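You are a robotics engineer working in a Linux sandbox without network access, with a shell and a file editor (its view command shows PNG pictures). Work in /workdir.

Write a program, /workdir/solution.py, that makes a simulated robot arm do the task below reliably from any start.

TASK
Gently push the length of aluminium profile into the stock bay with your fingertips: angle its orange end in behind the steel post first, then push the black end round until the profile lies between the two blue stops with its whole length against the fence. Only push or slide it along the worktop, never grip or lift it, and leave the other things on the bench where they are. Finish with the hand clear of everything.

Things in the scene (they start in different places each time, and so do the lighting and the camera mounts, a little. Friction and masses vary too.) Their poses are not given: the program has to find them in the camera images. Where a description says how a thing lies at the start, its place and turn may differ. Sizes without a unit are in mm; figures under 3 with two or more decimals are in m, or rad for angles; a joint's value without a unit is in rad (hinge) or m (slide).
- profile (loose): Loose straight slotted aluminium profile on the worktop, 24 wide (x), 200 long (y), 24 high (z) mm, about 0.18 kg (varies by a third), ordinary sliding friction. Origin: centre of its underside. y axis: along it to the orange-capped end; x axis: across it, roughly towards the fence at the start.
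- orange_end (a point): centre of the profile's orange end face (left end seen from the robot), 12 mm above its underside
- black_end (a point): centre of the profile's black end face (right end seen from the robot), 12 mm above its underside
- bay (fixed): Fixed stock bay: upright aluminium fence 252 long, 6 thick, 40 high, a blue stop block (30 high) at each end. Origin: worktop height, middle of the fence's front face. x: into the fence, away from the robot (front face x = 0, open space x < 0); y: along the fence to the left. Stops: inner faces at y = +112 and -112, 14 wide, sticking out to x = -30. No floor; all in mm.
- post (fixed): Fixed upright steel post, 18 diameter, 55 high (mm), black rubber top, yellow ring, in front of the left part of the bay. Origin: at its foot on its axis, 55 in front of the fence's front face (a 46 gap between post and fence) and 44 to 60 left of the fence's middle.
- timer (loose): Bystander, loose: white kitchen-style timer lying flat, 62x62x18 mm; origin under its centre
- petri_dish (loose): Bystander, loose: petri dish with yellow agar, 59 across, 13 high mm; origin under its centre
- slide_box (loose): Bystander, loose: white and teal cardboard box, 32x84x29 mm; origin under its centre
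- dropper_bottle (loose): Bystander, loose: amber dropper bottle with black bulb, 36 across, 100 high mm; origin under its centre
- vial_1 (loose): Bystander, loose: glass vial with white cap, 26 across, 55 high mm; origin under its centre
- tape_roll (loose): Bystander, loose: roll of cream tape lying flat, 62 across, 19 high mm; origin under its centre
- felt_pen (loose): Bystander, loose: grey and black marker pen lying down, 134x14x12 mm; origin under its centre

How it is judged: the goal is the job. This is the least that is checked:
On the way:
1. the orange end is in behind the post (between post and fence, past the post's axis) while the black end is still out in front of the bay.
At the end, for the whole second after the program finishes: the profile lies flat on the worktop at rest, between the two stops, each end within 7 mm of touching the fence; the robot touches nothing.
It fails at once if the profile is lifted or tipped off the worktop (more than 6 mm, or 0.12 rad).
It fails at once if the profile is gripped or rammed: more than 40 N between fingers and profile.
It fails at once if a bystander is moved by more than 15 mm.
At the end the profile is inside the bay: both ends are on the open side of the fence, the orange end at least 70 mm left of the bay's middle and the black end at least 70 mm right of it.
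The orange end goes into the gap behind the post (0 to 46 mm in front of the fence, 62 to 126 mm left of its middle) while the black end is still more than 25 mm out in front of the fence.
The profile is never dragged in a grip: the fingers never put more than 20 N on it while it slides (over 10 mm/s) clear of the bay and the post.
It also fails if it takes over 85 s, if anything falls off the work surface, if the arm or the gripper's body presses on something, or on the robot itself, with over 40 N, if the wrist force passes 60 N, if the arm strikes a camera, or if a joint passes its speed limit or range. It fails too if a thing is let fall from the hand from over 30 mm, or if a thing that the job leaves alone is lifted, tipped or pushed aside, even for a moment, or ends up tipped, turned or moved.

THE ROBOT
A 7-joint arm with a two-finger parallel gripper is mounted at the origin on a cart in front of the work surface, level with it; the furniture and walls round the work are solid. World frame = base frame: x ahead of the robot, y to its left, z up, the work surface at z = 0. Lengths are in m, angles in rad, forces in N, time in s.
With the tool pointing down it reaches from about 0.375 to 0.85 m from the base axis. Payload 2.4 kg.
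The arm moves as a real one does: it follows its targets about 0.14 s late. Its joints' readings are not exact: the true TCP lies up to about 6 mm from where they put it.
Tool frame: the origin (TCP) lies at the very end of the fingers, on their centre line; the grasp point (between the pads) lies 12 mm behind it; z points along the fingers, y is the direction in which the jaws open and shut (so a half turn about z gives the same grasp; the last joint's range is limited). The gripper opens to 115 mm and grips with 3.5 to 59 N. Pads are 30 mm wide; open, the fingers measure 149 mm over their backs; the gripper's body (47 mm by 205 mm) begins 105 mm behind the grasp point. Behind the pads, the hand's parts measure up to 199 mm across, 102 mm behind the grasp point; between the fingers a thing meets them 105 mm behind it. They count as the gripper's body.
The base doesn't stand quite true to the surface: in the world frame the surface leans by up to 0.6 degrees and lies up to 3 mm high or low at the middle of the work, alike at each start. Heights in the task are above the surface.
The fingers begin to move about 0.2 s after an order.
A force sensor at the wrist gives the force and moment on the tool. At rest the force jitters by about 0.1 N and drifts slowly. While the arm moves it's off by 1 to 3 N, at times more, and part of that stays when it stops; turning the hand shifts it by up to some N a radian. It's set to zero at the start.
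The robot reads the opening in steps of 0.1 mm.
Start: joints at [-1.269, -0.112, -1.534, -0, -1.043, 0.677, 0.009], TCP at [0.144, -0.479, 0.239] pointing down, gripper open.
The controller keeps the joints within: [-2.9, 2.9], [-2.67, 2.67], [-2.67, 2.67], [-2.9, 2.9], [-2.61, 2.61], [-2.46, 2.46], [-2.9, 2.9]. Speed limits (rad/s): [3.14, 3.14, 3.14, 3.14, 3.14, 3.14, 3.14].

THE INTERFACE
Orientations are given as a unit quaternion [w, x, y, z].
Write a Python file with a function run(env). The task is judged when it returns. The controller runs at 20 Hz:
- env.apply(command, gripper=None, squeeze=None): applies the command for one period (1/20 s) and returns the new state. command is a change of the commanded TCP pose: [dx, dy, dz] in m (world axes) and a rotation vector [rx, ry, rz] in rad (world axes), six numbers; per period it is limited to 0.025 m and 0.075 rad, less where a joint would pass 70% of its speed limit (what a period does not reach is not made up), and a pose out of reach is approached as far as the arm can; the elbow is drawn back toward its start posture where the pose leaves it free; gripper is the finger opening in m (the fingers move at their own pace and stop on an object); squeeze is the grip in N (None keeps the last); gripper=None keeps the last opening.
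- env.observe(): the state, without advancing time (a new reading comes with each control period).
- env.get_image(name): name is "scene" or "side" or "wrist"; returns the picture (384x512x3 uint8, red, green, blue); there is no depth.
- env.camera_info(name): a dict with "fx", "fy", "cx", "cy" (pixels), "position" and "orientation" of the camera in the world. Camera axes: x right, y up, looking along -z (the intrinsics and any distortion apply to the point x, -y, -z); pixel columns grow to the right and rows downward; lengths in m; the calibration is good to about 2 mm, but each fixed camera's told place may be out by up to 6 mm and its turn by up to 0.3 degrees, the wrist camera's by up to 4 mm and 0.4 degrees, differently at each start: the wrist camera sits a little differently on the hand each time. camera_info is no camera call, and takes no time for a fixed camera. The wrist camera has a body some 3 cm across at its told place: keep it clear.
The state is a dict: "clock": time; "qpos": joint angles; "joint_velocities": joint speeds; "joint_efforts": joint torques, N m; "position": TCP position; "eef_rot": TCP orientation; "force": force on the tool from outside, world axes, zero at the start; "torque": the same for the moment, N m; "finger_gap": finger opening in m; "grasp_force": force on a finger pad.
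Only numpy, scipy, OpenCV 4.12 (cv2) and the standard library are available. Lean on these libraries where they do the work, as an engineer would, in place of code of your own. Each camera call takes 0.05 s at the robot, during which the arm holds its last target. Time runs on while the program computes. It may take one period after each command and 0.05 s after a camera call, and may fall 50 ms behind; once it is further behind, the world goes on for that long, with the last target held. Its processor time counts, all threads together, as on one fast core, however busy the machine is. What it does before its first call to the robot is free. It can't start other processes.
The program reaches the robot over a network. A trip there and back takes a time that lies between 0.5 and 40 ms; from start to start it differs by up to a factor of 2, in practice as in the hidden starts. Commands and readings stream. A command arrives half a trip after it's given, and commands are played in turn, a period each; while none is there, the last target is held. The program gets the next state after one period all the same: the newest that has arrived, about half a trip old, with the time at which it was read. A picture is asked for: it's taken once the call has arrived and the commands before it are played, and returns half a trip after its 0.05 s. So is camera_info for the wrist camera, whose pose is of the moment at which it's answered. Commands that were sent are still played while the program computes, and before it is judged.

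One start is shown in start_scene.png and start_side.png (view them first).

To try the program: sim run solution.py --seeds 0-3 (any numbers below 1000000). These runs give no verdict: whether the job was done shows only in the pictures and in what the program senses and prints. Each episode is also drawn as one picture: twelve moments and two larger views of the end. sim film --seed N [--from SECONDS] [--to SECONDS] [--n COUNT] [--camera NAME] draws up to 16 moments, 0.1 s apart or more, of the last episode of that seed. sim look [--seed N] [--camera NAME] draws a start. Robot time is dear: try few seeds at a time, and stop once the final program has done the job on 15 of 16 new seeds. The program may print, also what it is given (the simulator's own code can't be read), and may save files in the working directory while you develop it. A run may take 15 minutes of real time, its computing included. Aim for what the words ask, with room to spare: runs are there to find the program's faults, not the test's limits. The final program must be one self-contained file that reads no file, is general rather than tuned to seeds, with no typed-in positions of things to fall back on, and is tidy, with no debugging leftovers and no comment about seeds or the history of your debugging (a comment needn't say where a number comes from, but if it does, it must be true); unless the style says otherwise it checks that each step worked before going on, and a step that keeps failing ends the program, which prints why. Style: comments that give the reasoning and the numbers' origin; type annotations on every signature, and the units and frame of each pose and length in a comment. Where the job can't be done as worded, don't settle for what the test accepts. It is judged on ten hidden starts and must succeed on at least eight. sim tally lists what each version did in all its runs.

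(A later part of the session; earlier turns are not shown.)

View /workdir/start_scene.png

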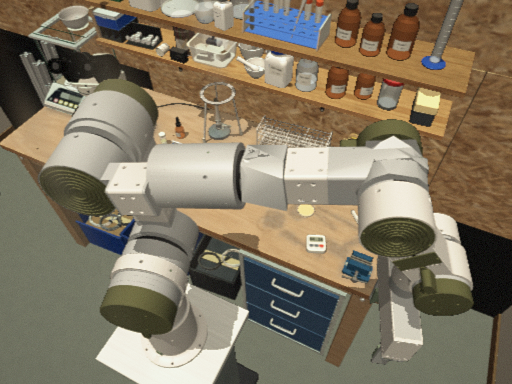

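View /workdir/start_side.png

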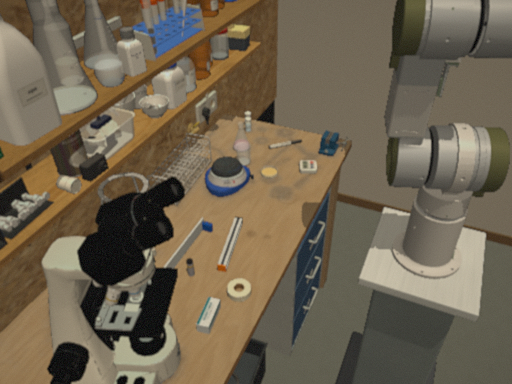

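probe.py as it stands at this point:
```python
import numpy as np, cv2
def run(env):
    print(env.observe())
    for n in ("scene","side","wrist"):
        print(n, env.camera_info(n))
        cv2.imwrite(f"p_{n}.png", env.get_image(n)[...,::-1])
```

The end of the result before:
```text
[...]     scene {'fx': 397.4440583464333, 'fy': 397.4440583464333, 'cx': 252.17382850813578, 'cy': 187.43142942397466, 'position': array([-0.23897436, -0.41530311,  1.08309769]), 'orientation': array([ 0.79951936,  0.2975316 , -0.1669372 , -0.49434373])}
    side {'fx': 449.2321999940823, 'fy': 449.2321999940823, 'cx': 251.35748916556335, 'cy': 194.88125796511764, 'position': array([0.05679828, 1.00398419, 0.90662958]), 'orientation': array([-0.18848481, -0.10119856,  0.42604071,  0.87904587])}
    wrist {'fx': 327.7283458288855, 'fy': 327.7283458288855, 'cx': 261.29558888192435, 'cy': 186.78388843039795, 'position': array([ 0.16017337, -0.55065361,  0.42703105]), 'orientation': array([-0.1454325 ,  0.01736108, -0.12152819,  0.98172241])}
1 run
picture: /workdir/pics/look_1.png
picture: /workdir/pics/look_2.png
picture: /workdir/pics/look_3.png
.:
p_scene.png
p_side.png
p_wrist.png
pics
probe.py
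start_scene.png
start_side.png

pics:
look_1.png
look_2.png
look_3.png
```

```bash
cd /workdir; python3 -c "
import cv2,numpy as np
a=[cv2.imread(f'pics/look_{i}.png') for i in (1,2,3)]
print(a[0].shape)
a=[cv2.resize(x,(768,576)) for x in a]+[cv2.resize(cv2.imread('p_wrist.png'),(768,576))]
cv2.imwrite('m.png',np.vstack([np.hstack(a[:2]),np.hstack(a[2:])]))"
```

View /workdir/m.png

```text
(384, 512, 3)
```

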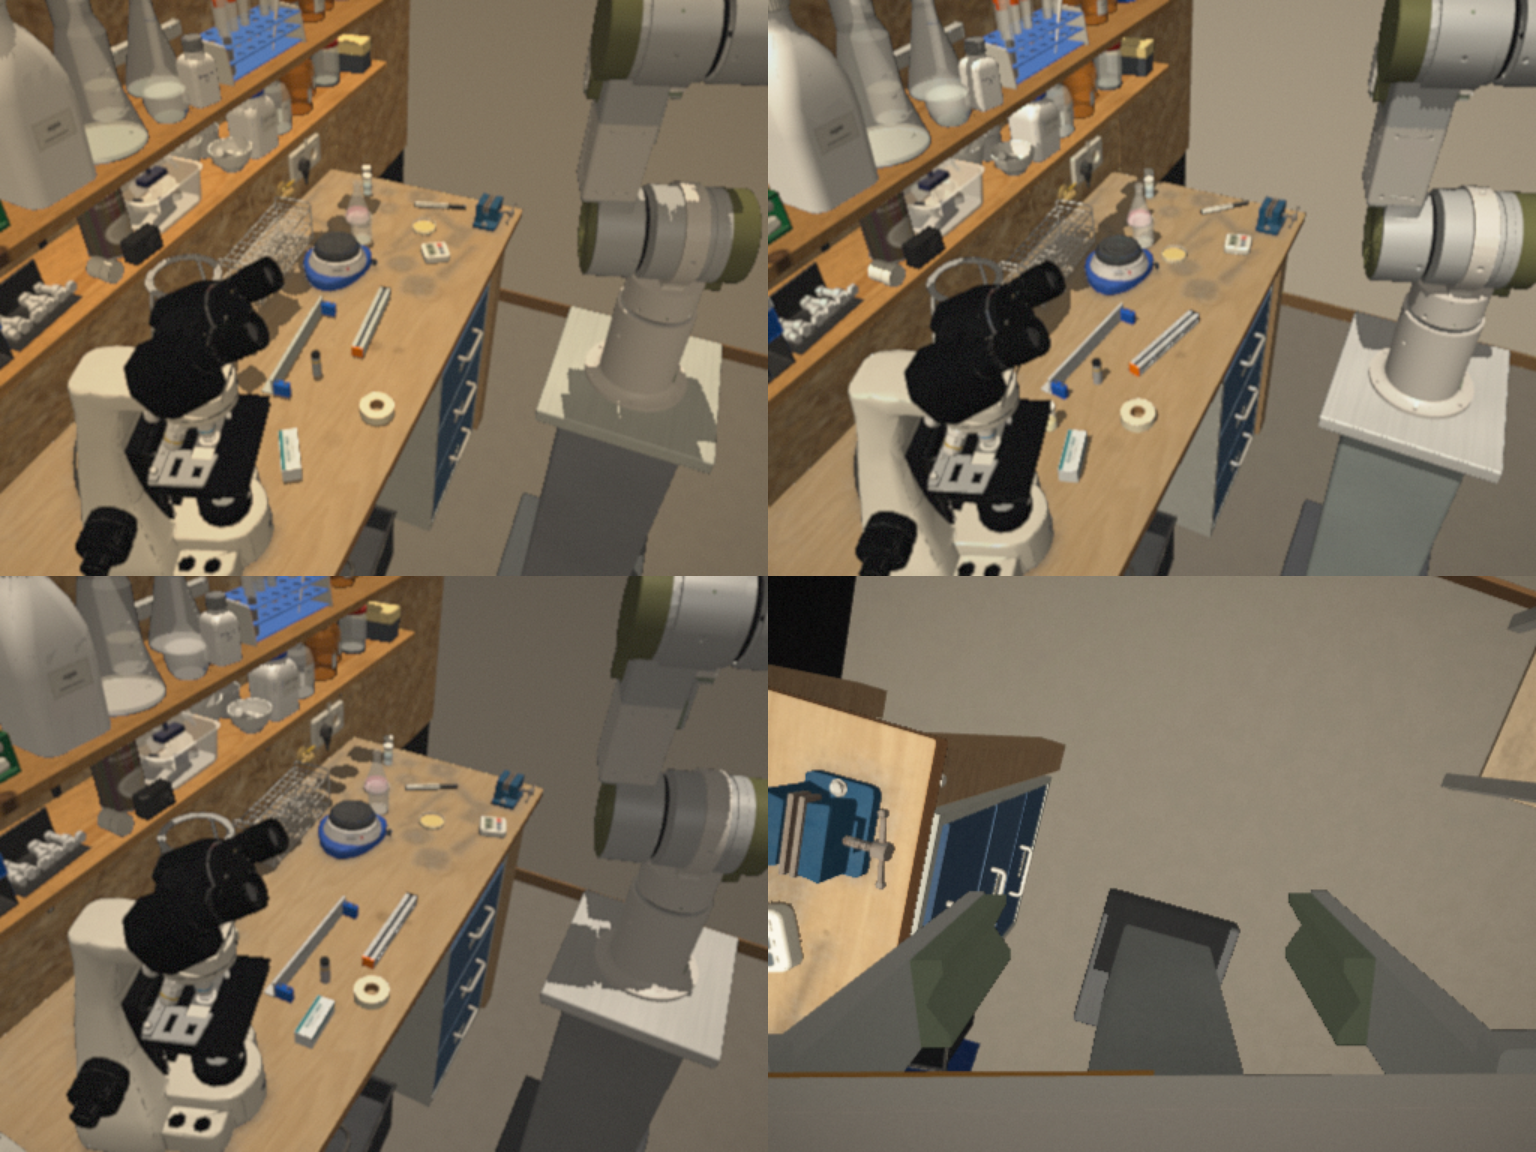

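```bash
cd /workdir; cat > g.py <<'E'
import numpy as np
from scipy.spatial.transform import Rotation as R
def rot(q): return R.from_quat([q[1],q[2],q[3],q[0]]).as_matrix()
side={'fx': 449.23, 'fy': 449.23, 'cx': 251.357, 'cy': 194.88, 'position': np.array([0.05679828, 1.00398419, 0.90662958]), 'orientation': np.array([-0.18848481, -0.10119856,  0.42604071,  0.87904587])}
scene={'fx': 397.444, 'fy': 397.444, 'cx': 252.17, 'cy': 187.43, 'position': np.array([-0.23897436, -0.41530311,  1.08309769]), 'orientation': np.array([ 0.79951936,  0.2975316 , -0.1669372 , -0.49434373])}
def bp(c,u,v,z=0):
    d=rot(c['orientation'])@np.array([(u-c['cx'])/c['fx'],-(v-c['cy'])/c['fy'],-1]); p=c['position']
    return p+d*(z-p[2])/d[2]
if __name__=="__main__":
  for n,u,v,z in [('rstop',207,227,.02),('post',191,274,0),('or',222,267,.012),('bl',239,219,.012),('tape',239,288,.01),('corner',351,142,0),('bcorner',222,118,0),('stir',228,180,.03),('micro',175,350,0.02)]:
    print(n,bp(side,u,v,z).round(3))
  Rt=rot([-0.00296378,  0.59631537,  0.80273898,  0.00305408]);Rc=rot([-0.1454325 ,  0.01736108, -0.12152819,  0.98172241])
  print(Rt.T@(np.array([ 0.16017337, -0.55065361,  0.42703105])-[ 0.14443504, -0.47675128,  0.23545359]));print(Rt.T@Rc, Rt)
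E
python3 g.py; python3 -c "
import cv2
cv2.imwrite('m.png',cv2.resize(cv2.imread('p_scene.png'),None,fx=2.5,fy=2.5,interpolation=cv2.INTER_CUBIC))"
```

View /workdir/m.png

```text
rstop [0.599 0.173 0.02 ]
post [0.559 0.335 0.   ]
or [0.489 0.289 0.012]
bl [0.533 0.095 0.012]
tape [0.417 0.334 0.01 ]
corner [ 0.342 -0.491  0.   ]
bcorner [ 0.886 -0.468  0.   ]
stir [ 0.642 -0.049  0.03 ]
micro [0.466 0.559 0.02 ]
[-0.07368645 -0.0060129  -0.19221167]
[[-1.01349271e-03 -9.71871675e-01 -2.35508854e-01]
 [-9.99999480e-01  9.57594201e-04  3.51721384e-04]
 [-1.16306137e-04  2.35509088e-01 -9.71872140e-01]] [[-0.28879839  0.95738929 -0.00111589]
 [ 0.95735308  0.28879731  0.00843795]
 [ 0.00840067  0.00136856 -0.99996378]]
```

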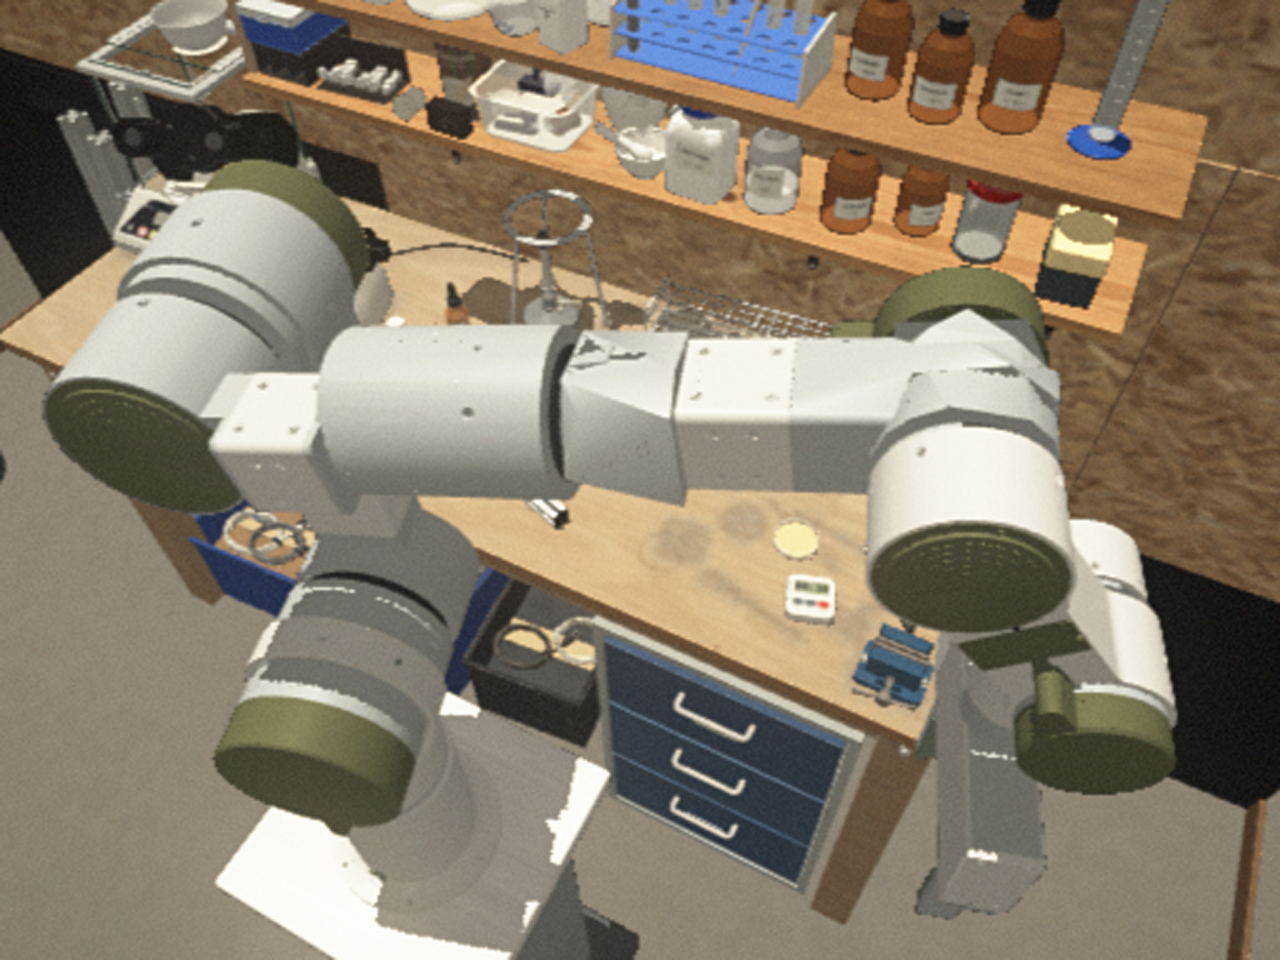

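```bash
cd /workdir; mkdir -p d; cat > probe.py <<'E'
import numpy as np, cv2, pickle, os, time
from scipy.spatial.transform import Rotation as R
def rot(q): return R.from_quat([q[1],q[2],q[3],q[0]])
def down(yaw): return R.from_euler('z',yaw)*R.from_matrix(np.diag([-1.,1,-1]))
def run(env):
    s=env.observe(); log=[]; shots=[]
    st={'p':s['position'].copy(),'r':rot(s['eef_rot'])}
    def step(p,r,g=None):
        s=env.apply(np.r_[p-st['p'],(r*st['r'].inv()).as_rotvec()],gripper=g); st['p']=p; st['r']=r
        log.append((p,r.as_quat(),s)); return s
    def move(p,yaw,T,g=None,polar=False):
        p=np.array(p);p0=st['p'];r0=st['r'];w=(down(yaw)*r0.inv()).as_rotvec();n=int(T*20)
        for i in range(1,n+1):
            t=i/n;a=t*t*(3-2*t)
            q=p0+a*(p-p0)
            if polar:
                az=np.arctan2(p0[1],p0[0])*(1-a)+a*np.arctan2(p[1],p[0]);rr=np.hypot(*p0[:2])*(1-a)+a*np.hypot(*p[:2]);q[:2]=rr*np.cos(az),rr*np.sin(az)
            step(q,R.from_rotvec(a*w)*r0,g)
        for i in range(12): s=step(p,down(yaw),g)
        print(s['clock'],(s['position']-p).round(4),(rot(s['eef_rot'])*down(yaw).inv()).as_rotvec().round(4),s['qpos'].round(2),s['force'].round(1),s['finger_gap'])
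    def shot(all=False):
        d={n:(env.get_image(n),env.camera_info(n)) for n in (("wrist","side","scene") if all else ("wrist",))}
        d['s']=env.observe(); shots.append(d)
    shot(True)
    move([0.48,0.17,0.26],0,3.5,polar=True); shot(True)
    move([0.48,0.22,0.16],0,1.5,0.06); shot(True)
    move([0.50,0.22,0.12],0,1.5,0.0); shot(True)
    pickle.dump((log,shots),open(f"d/p{len(os.listdir('d'))}.pkl","wb"))
E
sim run probe.py --seeds 0-1; ls d pics
python3 -c "
import cv2,pickle,numpy as np
l,s=pickle.load(open('d/p0.pkl','rb'))
a=[np.hstack([x[n][0] for n in ('wrist','side','scene')]) for x in s[1:]]
cv2.imwrite('m.png',np.vstack(a)[...,::-1])"
```

View /workdir/m.png

```text
seed 0: ran (10.71 s)
  peaks (forces smoothed over 0.04 s; joint_speed as a share of its limit): {'wrist_N': 0.77, 'joint_speed': 0.22}
  printed:
    4.3583 [ 0.     -0.0022  0.0031] [-0.0015 -0.0086 -0.0005] [ 0.35 -0.1  -1.47 -0.   -1.04  0.71  0.35] [-1.  -0.5 -0.2] 0.115313
    6.7417 [ 0.0001 -0.002   0.0034] [-0.0012 -0.009  -0.0003] [ 0.44 -0.02 -1.6  -0.   -0.97  0.59  0.44] [-0.9 -0.4  0.1] 0.060016
    9.1167 [-0.     -0.002   0.0032] [-0.0015 -0.0087 -0.0001] [ 0.42  0.05 -1.61 -0.   -0.92  0.55  0.42] [-1.1 -0.6 -0. ] 0.000484
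seed 1: ran (10.55 s)
  peaks (forces smoothed over 0.04 s; joint_speed as a share of its limit): {'wrist_N': 0.77, 'joint_speed': 0.22}
  printed:
    4.325 [ 0.     -0.0022  0.0031] [-0.0015 -0.0087 -0.0006] [ 0.35 -0.1  -1.47 -0.   -1.04  0.71  0.35] [ 0.4  0.8 -0.1] 0.115313
    6.6667 [ 0.0001 -0.002   0.0033] [-0.0012 -0.0091 -0.0003] [ 0.44 -0.02 -1.6  -0.   -0.97  0.59  0.44] [0.2 0.7 0.4] 0.060016
    9.0 [-0.     -0.0021  0.0032] [-0.0015 -0.0088 -0.0002] [ 0.42  0.05 -1.61 -0.   -0.92  0.55  0.42] [0.3 0.8 0.2] 0.000484
seed 0 drawn, picture: /workdir/pics/film_3_0.png
seed 1 drawn, picture: /workdir/pics/film_3_1.png
2 run
d:
p0.pkl
p1.pkl

pics:
film_3_0.png
film_3_1.png
look_1.png
look_2.png
look_3.png
```

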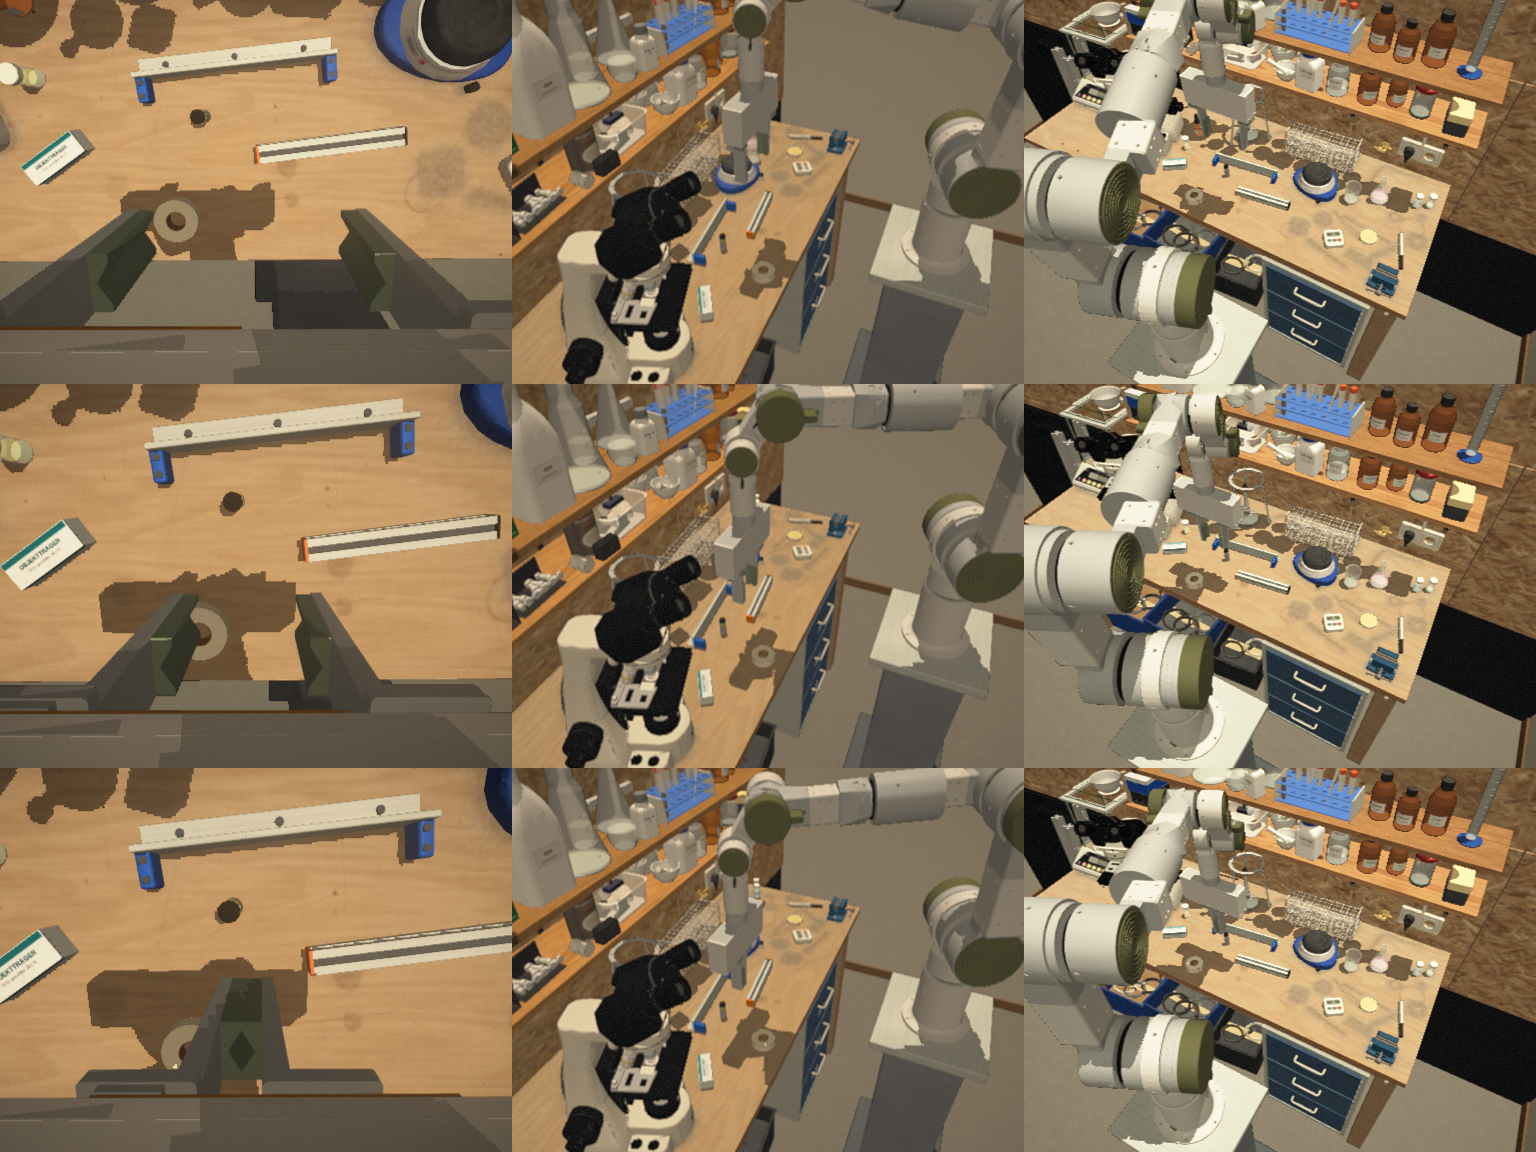

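```bash
cd /workdir; python3 -c "
import cv2,pickle,numpy as np
a=[]
for k in (0,1):
  l,s=pickle.load(open(f'd/p{k}.pkl','rb'))
  a.append(np.hstack([cv2.resize(s[i]['wrist'][0],None,fx=2,fy=2,interpolation=cv2.INTER_CUBIC) for i in (1,3)]))
  for x in s: print(x['wrist'][1]['fx'],x['wrist'][1]['cx'],x['wrist'][1]['cy'],x['s']['position'],x['wrist'][1]['position'], x['side'][1]['position'],x['scene'][1]['position'])
cv2.imwrite('m.png',np.vstack(a)[...,::-1])
for p,r,s in l[:130:4]: print(round(s['clock'],3),(s['position']-p).round(4),s['force'].round(2))
"
```

View /workdir/m.png

View /workdir/pics/film_3_0.png

```text
327.7283458288855 261.29558888192435 186.78388843039795 [ 0.14450781 -0.47673167  0.23548449] [ 0.16023389 -0.55061871  0.42700059] [0.07430745 1.00881972 0.92992033] [-0.22281193 -0.39693677  1.08594107]
327.7283458288855 261.29558888192435 186.78388843039795 [0.4799888  0.16794603 0.26310608] [0.55201188 0.16207798 0.4559417 ] [0.07430745 1.00881972 0.92992033] [-0.22281193 -0.39693677  1.08594107]
327.7283458288855 261.29558888192435 186.78388843039795 [0.47993482 0.21794516 0.16317118] [0.55191942 0.21214829 0.35596721] [0.07430745 1.00881972 0.92992033] [-0.22281193 -0.39693677  1.08594107]
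327.7283458288855 261.29558888192435 186.78388843039795 [0.50000659 0.21798783 0.1232138 ] [0.57196926 0.21220264 0.31606247] [0.07430745 1.00881972 0.92992033] [-0.22281193 -0.39693677  1.08594107]
327.7283458288855 261.29558888192435 186.78388843039795 [ 0.14449219 -0.47673695  0.23548008] [ 0.16022879 -0.55062074  0.42700536] [0.05679828 1.00398419 0.90662958] [-0.23897436 -0.41530311  1.08309769]
327.7283458288855 261.29558888192435 186.78388843039795 [0.47995589 0.16796229 0.26306296] [0.55201397 0.16211378 0.4559004 ] [0.05679828 1.00398419 0.90662958] [-0.23897436 -0.41530311  1.08309769]
327.7283458288855 261.29558888192435 186.78388843039795 [0.47985482 0.21795528 0.16311882] [0.55192108 0.2121783  0.35592743] [0.05679828 1.00398419 0.90662958] [-0.23897436 -0.41530311  1.08309769]
327.7283458288855 261.29558888192435 186.78388843039795 [0.49998477 0.21799276 0.12319571] [0.57197514 0.21223485 0.3160286 ] [0.05679828 1.00398419 0.90662958] [-0.23897436 -0.41530311  1.08309769]
0.308 [-0.0004 -0.0001  0.    ] [ 0.08 -0.1  -0.07]
0.508 [-0.0104 -0.0032 -0.0003] [-0.94 -0.   -0.23]
0.708 [-0.0196 -0.0079  0.0007] [-1.47 -0.6   0.33]
0.908 [-0.0268 -0.0135  0.0018] [-0.48 -0.82 -0.92]
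1.108 [-0.0328 -0.0194  0.0018] [-0.18  0.26 -0.1 ]
1.308 [-0.0363 -0.0265  0.002 ] [-2.3   0.26 -0.7 ]
1.508 [-0.0371 -0.034   0.0023] [ 0.63  0.29 -0.68]
1.708 [-0.0352 -0.0413  0.0027] [ 0.57  0.25 -0.35]
1.908 [-0.0308 -0.0475  0.0032] [ 0.39 -0.93  0.36]
2.108 [-0.0244 -0.0518  0.0037] [-0.39 -0.    0.53]
2.308 [-0.017  -0.054   0.0042] [-0.81  1.11  1.54]
2.508 [-0.0095 -0.0537  0.0043] [-1.7  -1.23 -1.36]
2.708 [-0.0026 -0.0507  0.0044] [-0.88  0.87 -1.15]
2.908 [ 0.0027 -0.0454  0.0046] [-0.06 -0.87 -0.4 ]
3.108 [ 0.006  -0.0382  0.0048] [ 0.36  1.17 -0.12]
3.308 [ 0.007  -0.0295  0.0051] [ 0.13 -1.25 -0.25]
3.508 [ 0.0058 -0.0195  0.0054] [-0.37  0.21 -0.9 ]
3.708 [ 0.0026 -0.0097  0.0042] [-1.26 -0.82 -0.13]
3.908 [ 0.0001 -0.0026  0.0033] [-0.85 -0.23 -0.25]
4.108 [-0.0001 -0.0025  0.0031] [-1.02 -0.48 -0.01]
4.308 [ 0.0001 -0.0022  0.0031] [-0.95 -0.56 -0.3 ]
4.792 [-0.0001 -0.0034  0.0059] [-1.06 -0.77 -0.1 ]
4.992 [ 0.0008 -0.0063  0.0154] [-0.39 -0.96  0.92]
5.192 [ 0.     -0.0086  0.0174] [-1.49 -1.79 -0.25]
5.392 [-0.0001 -0.0097  0.0188] [-1.54  0.09 -0.45]
5.592 [-0.0002 -0.0096  0.0185] [-1.84  0.01  0.53]
5.792 [-0.0003 -0.0084  0.016 ] [-0.79 -1.44  0.63]
5.992 [-0.0004 -0.0061  0.0114] [-0.31  0.13  0.14]
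6.192 [-0.0004 -0.003   0.0049] [-1.13 -0.69 -0.26]
6.392 [ 0.0001 -0.002   0.0034] [-0.99 -0.67  0.11]
6.592 [ 0.0002 -0.002   0.0034] [-1.01 -0.44 -0.05]
7.067 [-0.0002 -0.002   0.0032] [-1.11 -0.53  0.19]
7.267 [-0.0013 -0.0019  0.0055] [-1.46 -0.3  -0.05]
```

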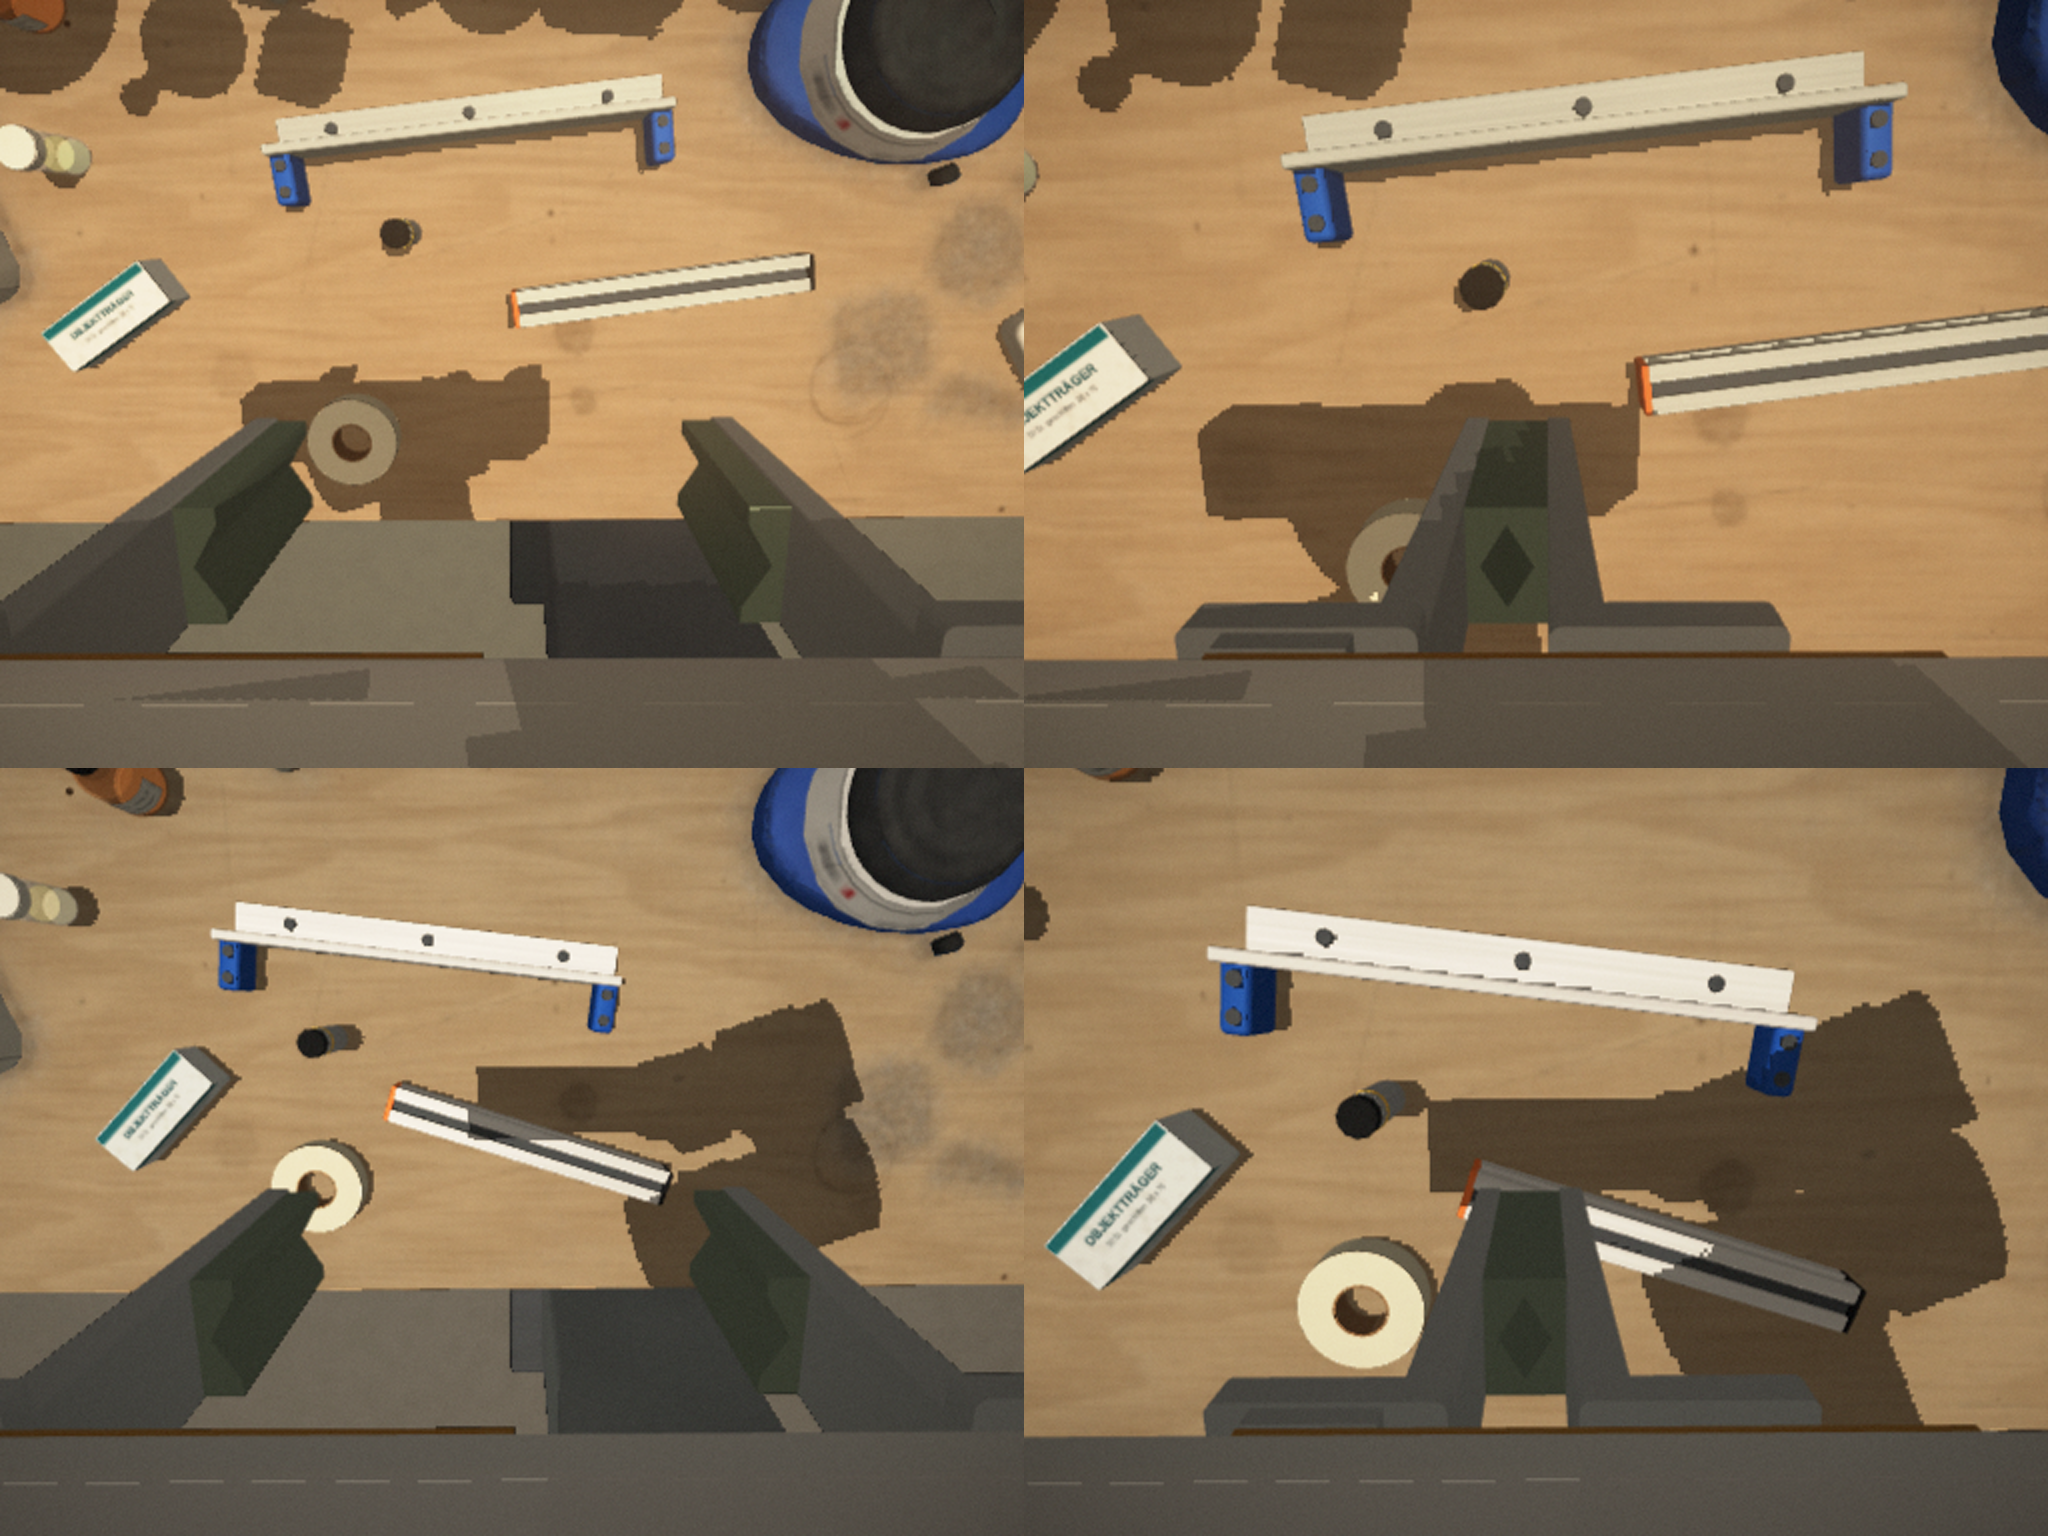

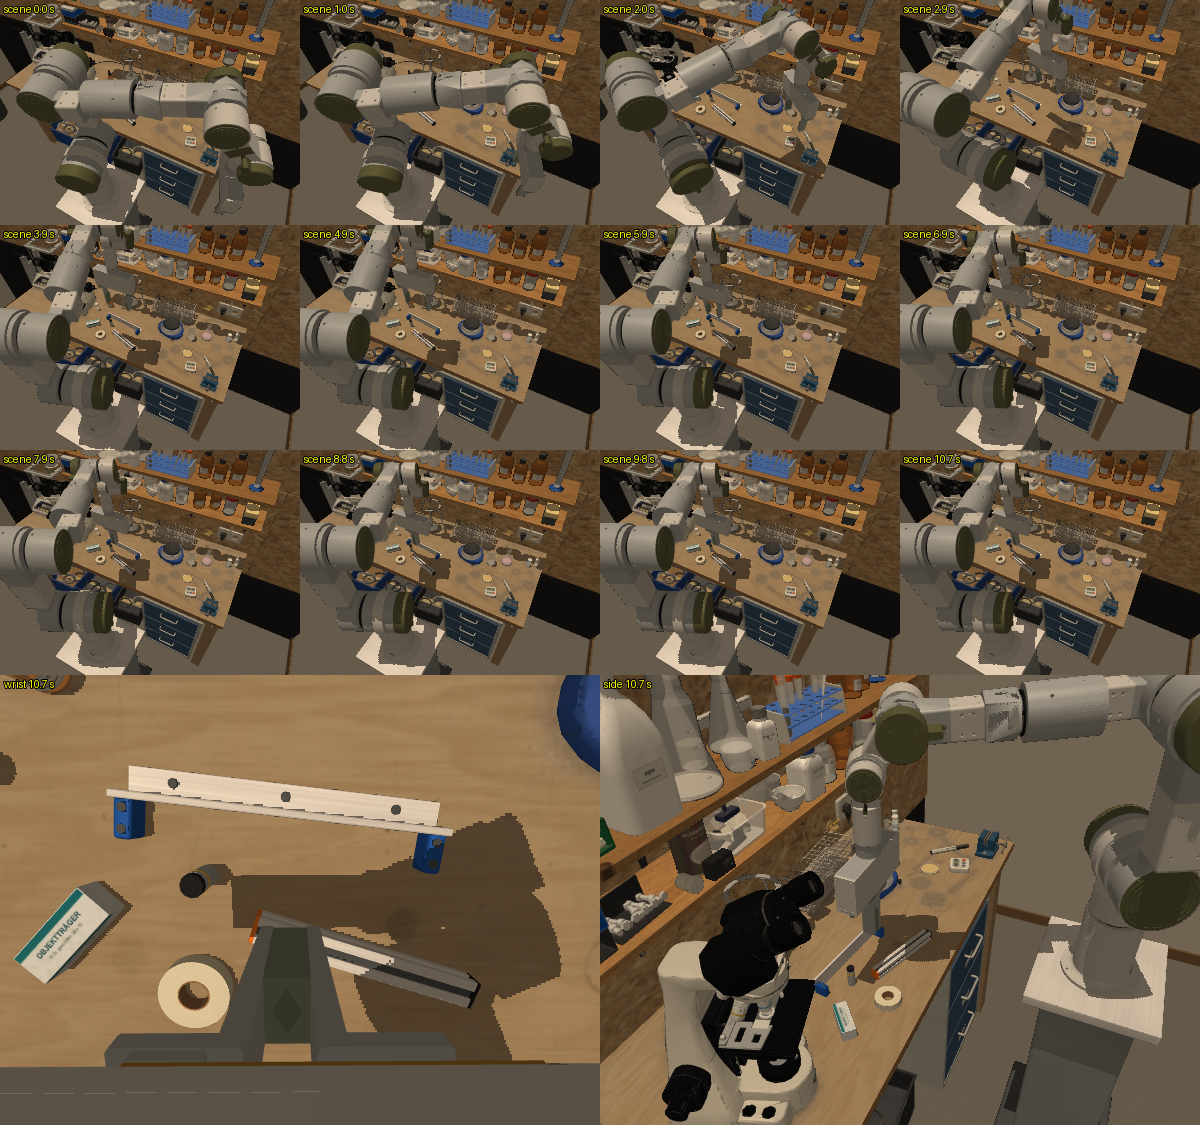

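```bash
cd /workdir; for s in $(seq 4 23); do sim look --seed $s --camera side >/dev/null; done
python3 -c "
import cv2,numpy as np
from g import *
out=[]
xs=np.linspace(.76,.33,300); ys=np.linspace(.50,-.17,468)
Y,X=np.meshgrid(ys,xs); P=np.stack([X,Y,0*X+.02],-1)
c=side; q=(P-c['position'])@rot(c['orientation'])
u=(c['cx']+c['fx']*q[...,0]/-q[...,2]).astype('f');v=(c['cy']-c['fy']*q[...,1]/-q[...,2]).astype('f')
for i in range(4,24): out.append(cv2.remap(cv2.imread(f'pics/look_{i}.png'),u,v,cv2.INTER_CUBIC))
cv2.imwrite('m.png',np.vstack([np.hstack(out[i:i+4]) for i in range(0,20,4)]))
import pickle
a=[]
for k in (0,1):
  l,s=pickle.load(open(f'd/p{k}.pkl','rb'))
  r=[]
  for i in (1,3):
    im=s[i]['wrist'][0].astype('f')+3
    ch=np.log(im[...,0]/im[...,2]); r.append(cv2.resize(np.clip(ch*200+50,0,255).astype('u1'),None,fx=2,fy=2,interpolation=cv2.INTER_NEAREST))
  a.append(np.hstack(r))
cv2.imwrite('m2.png',np.vstack(a))
"
```

View /workdir/m.png

View /workdir/m2.png

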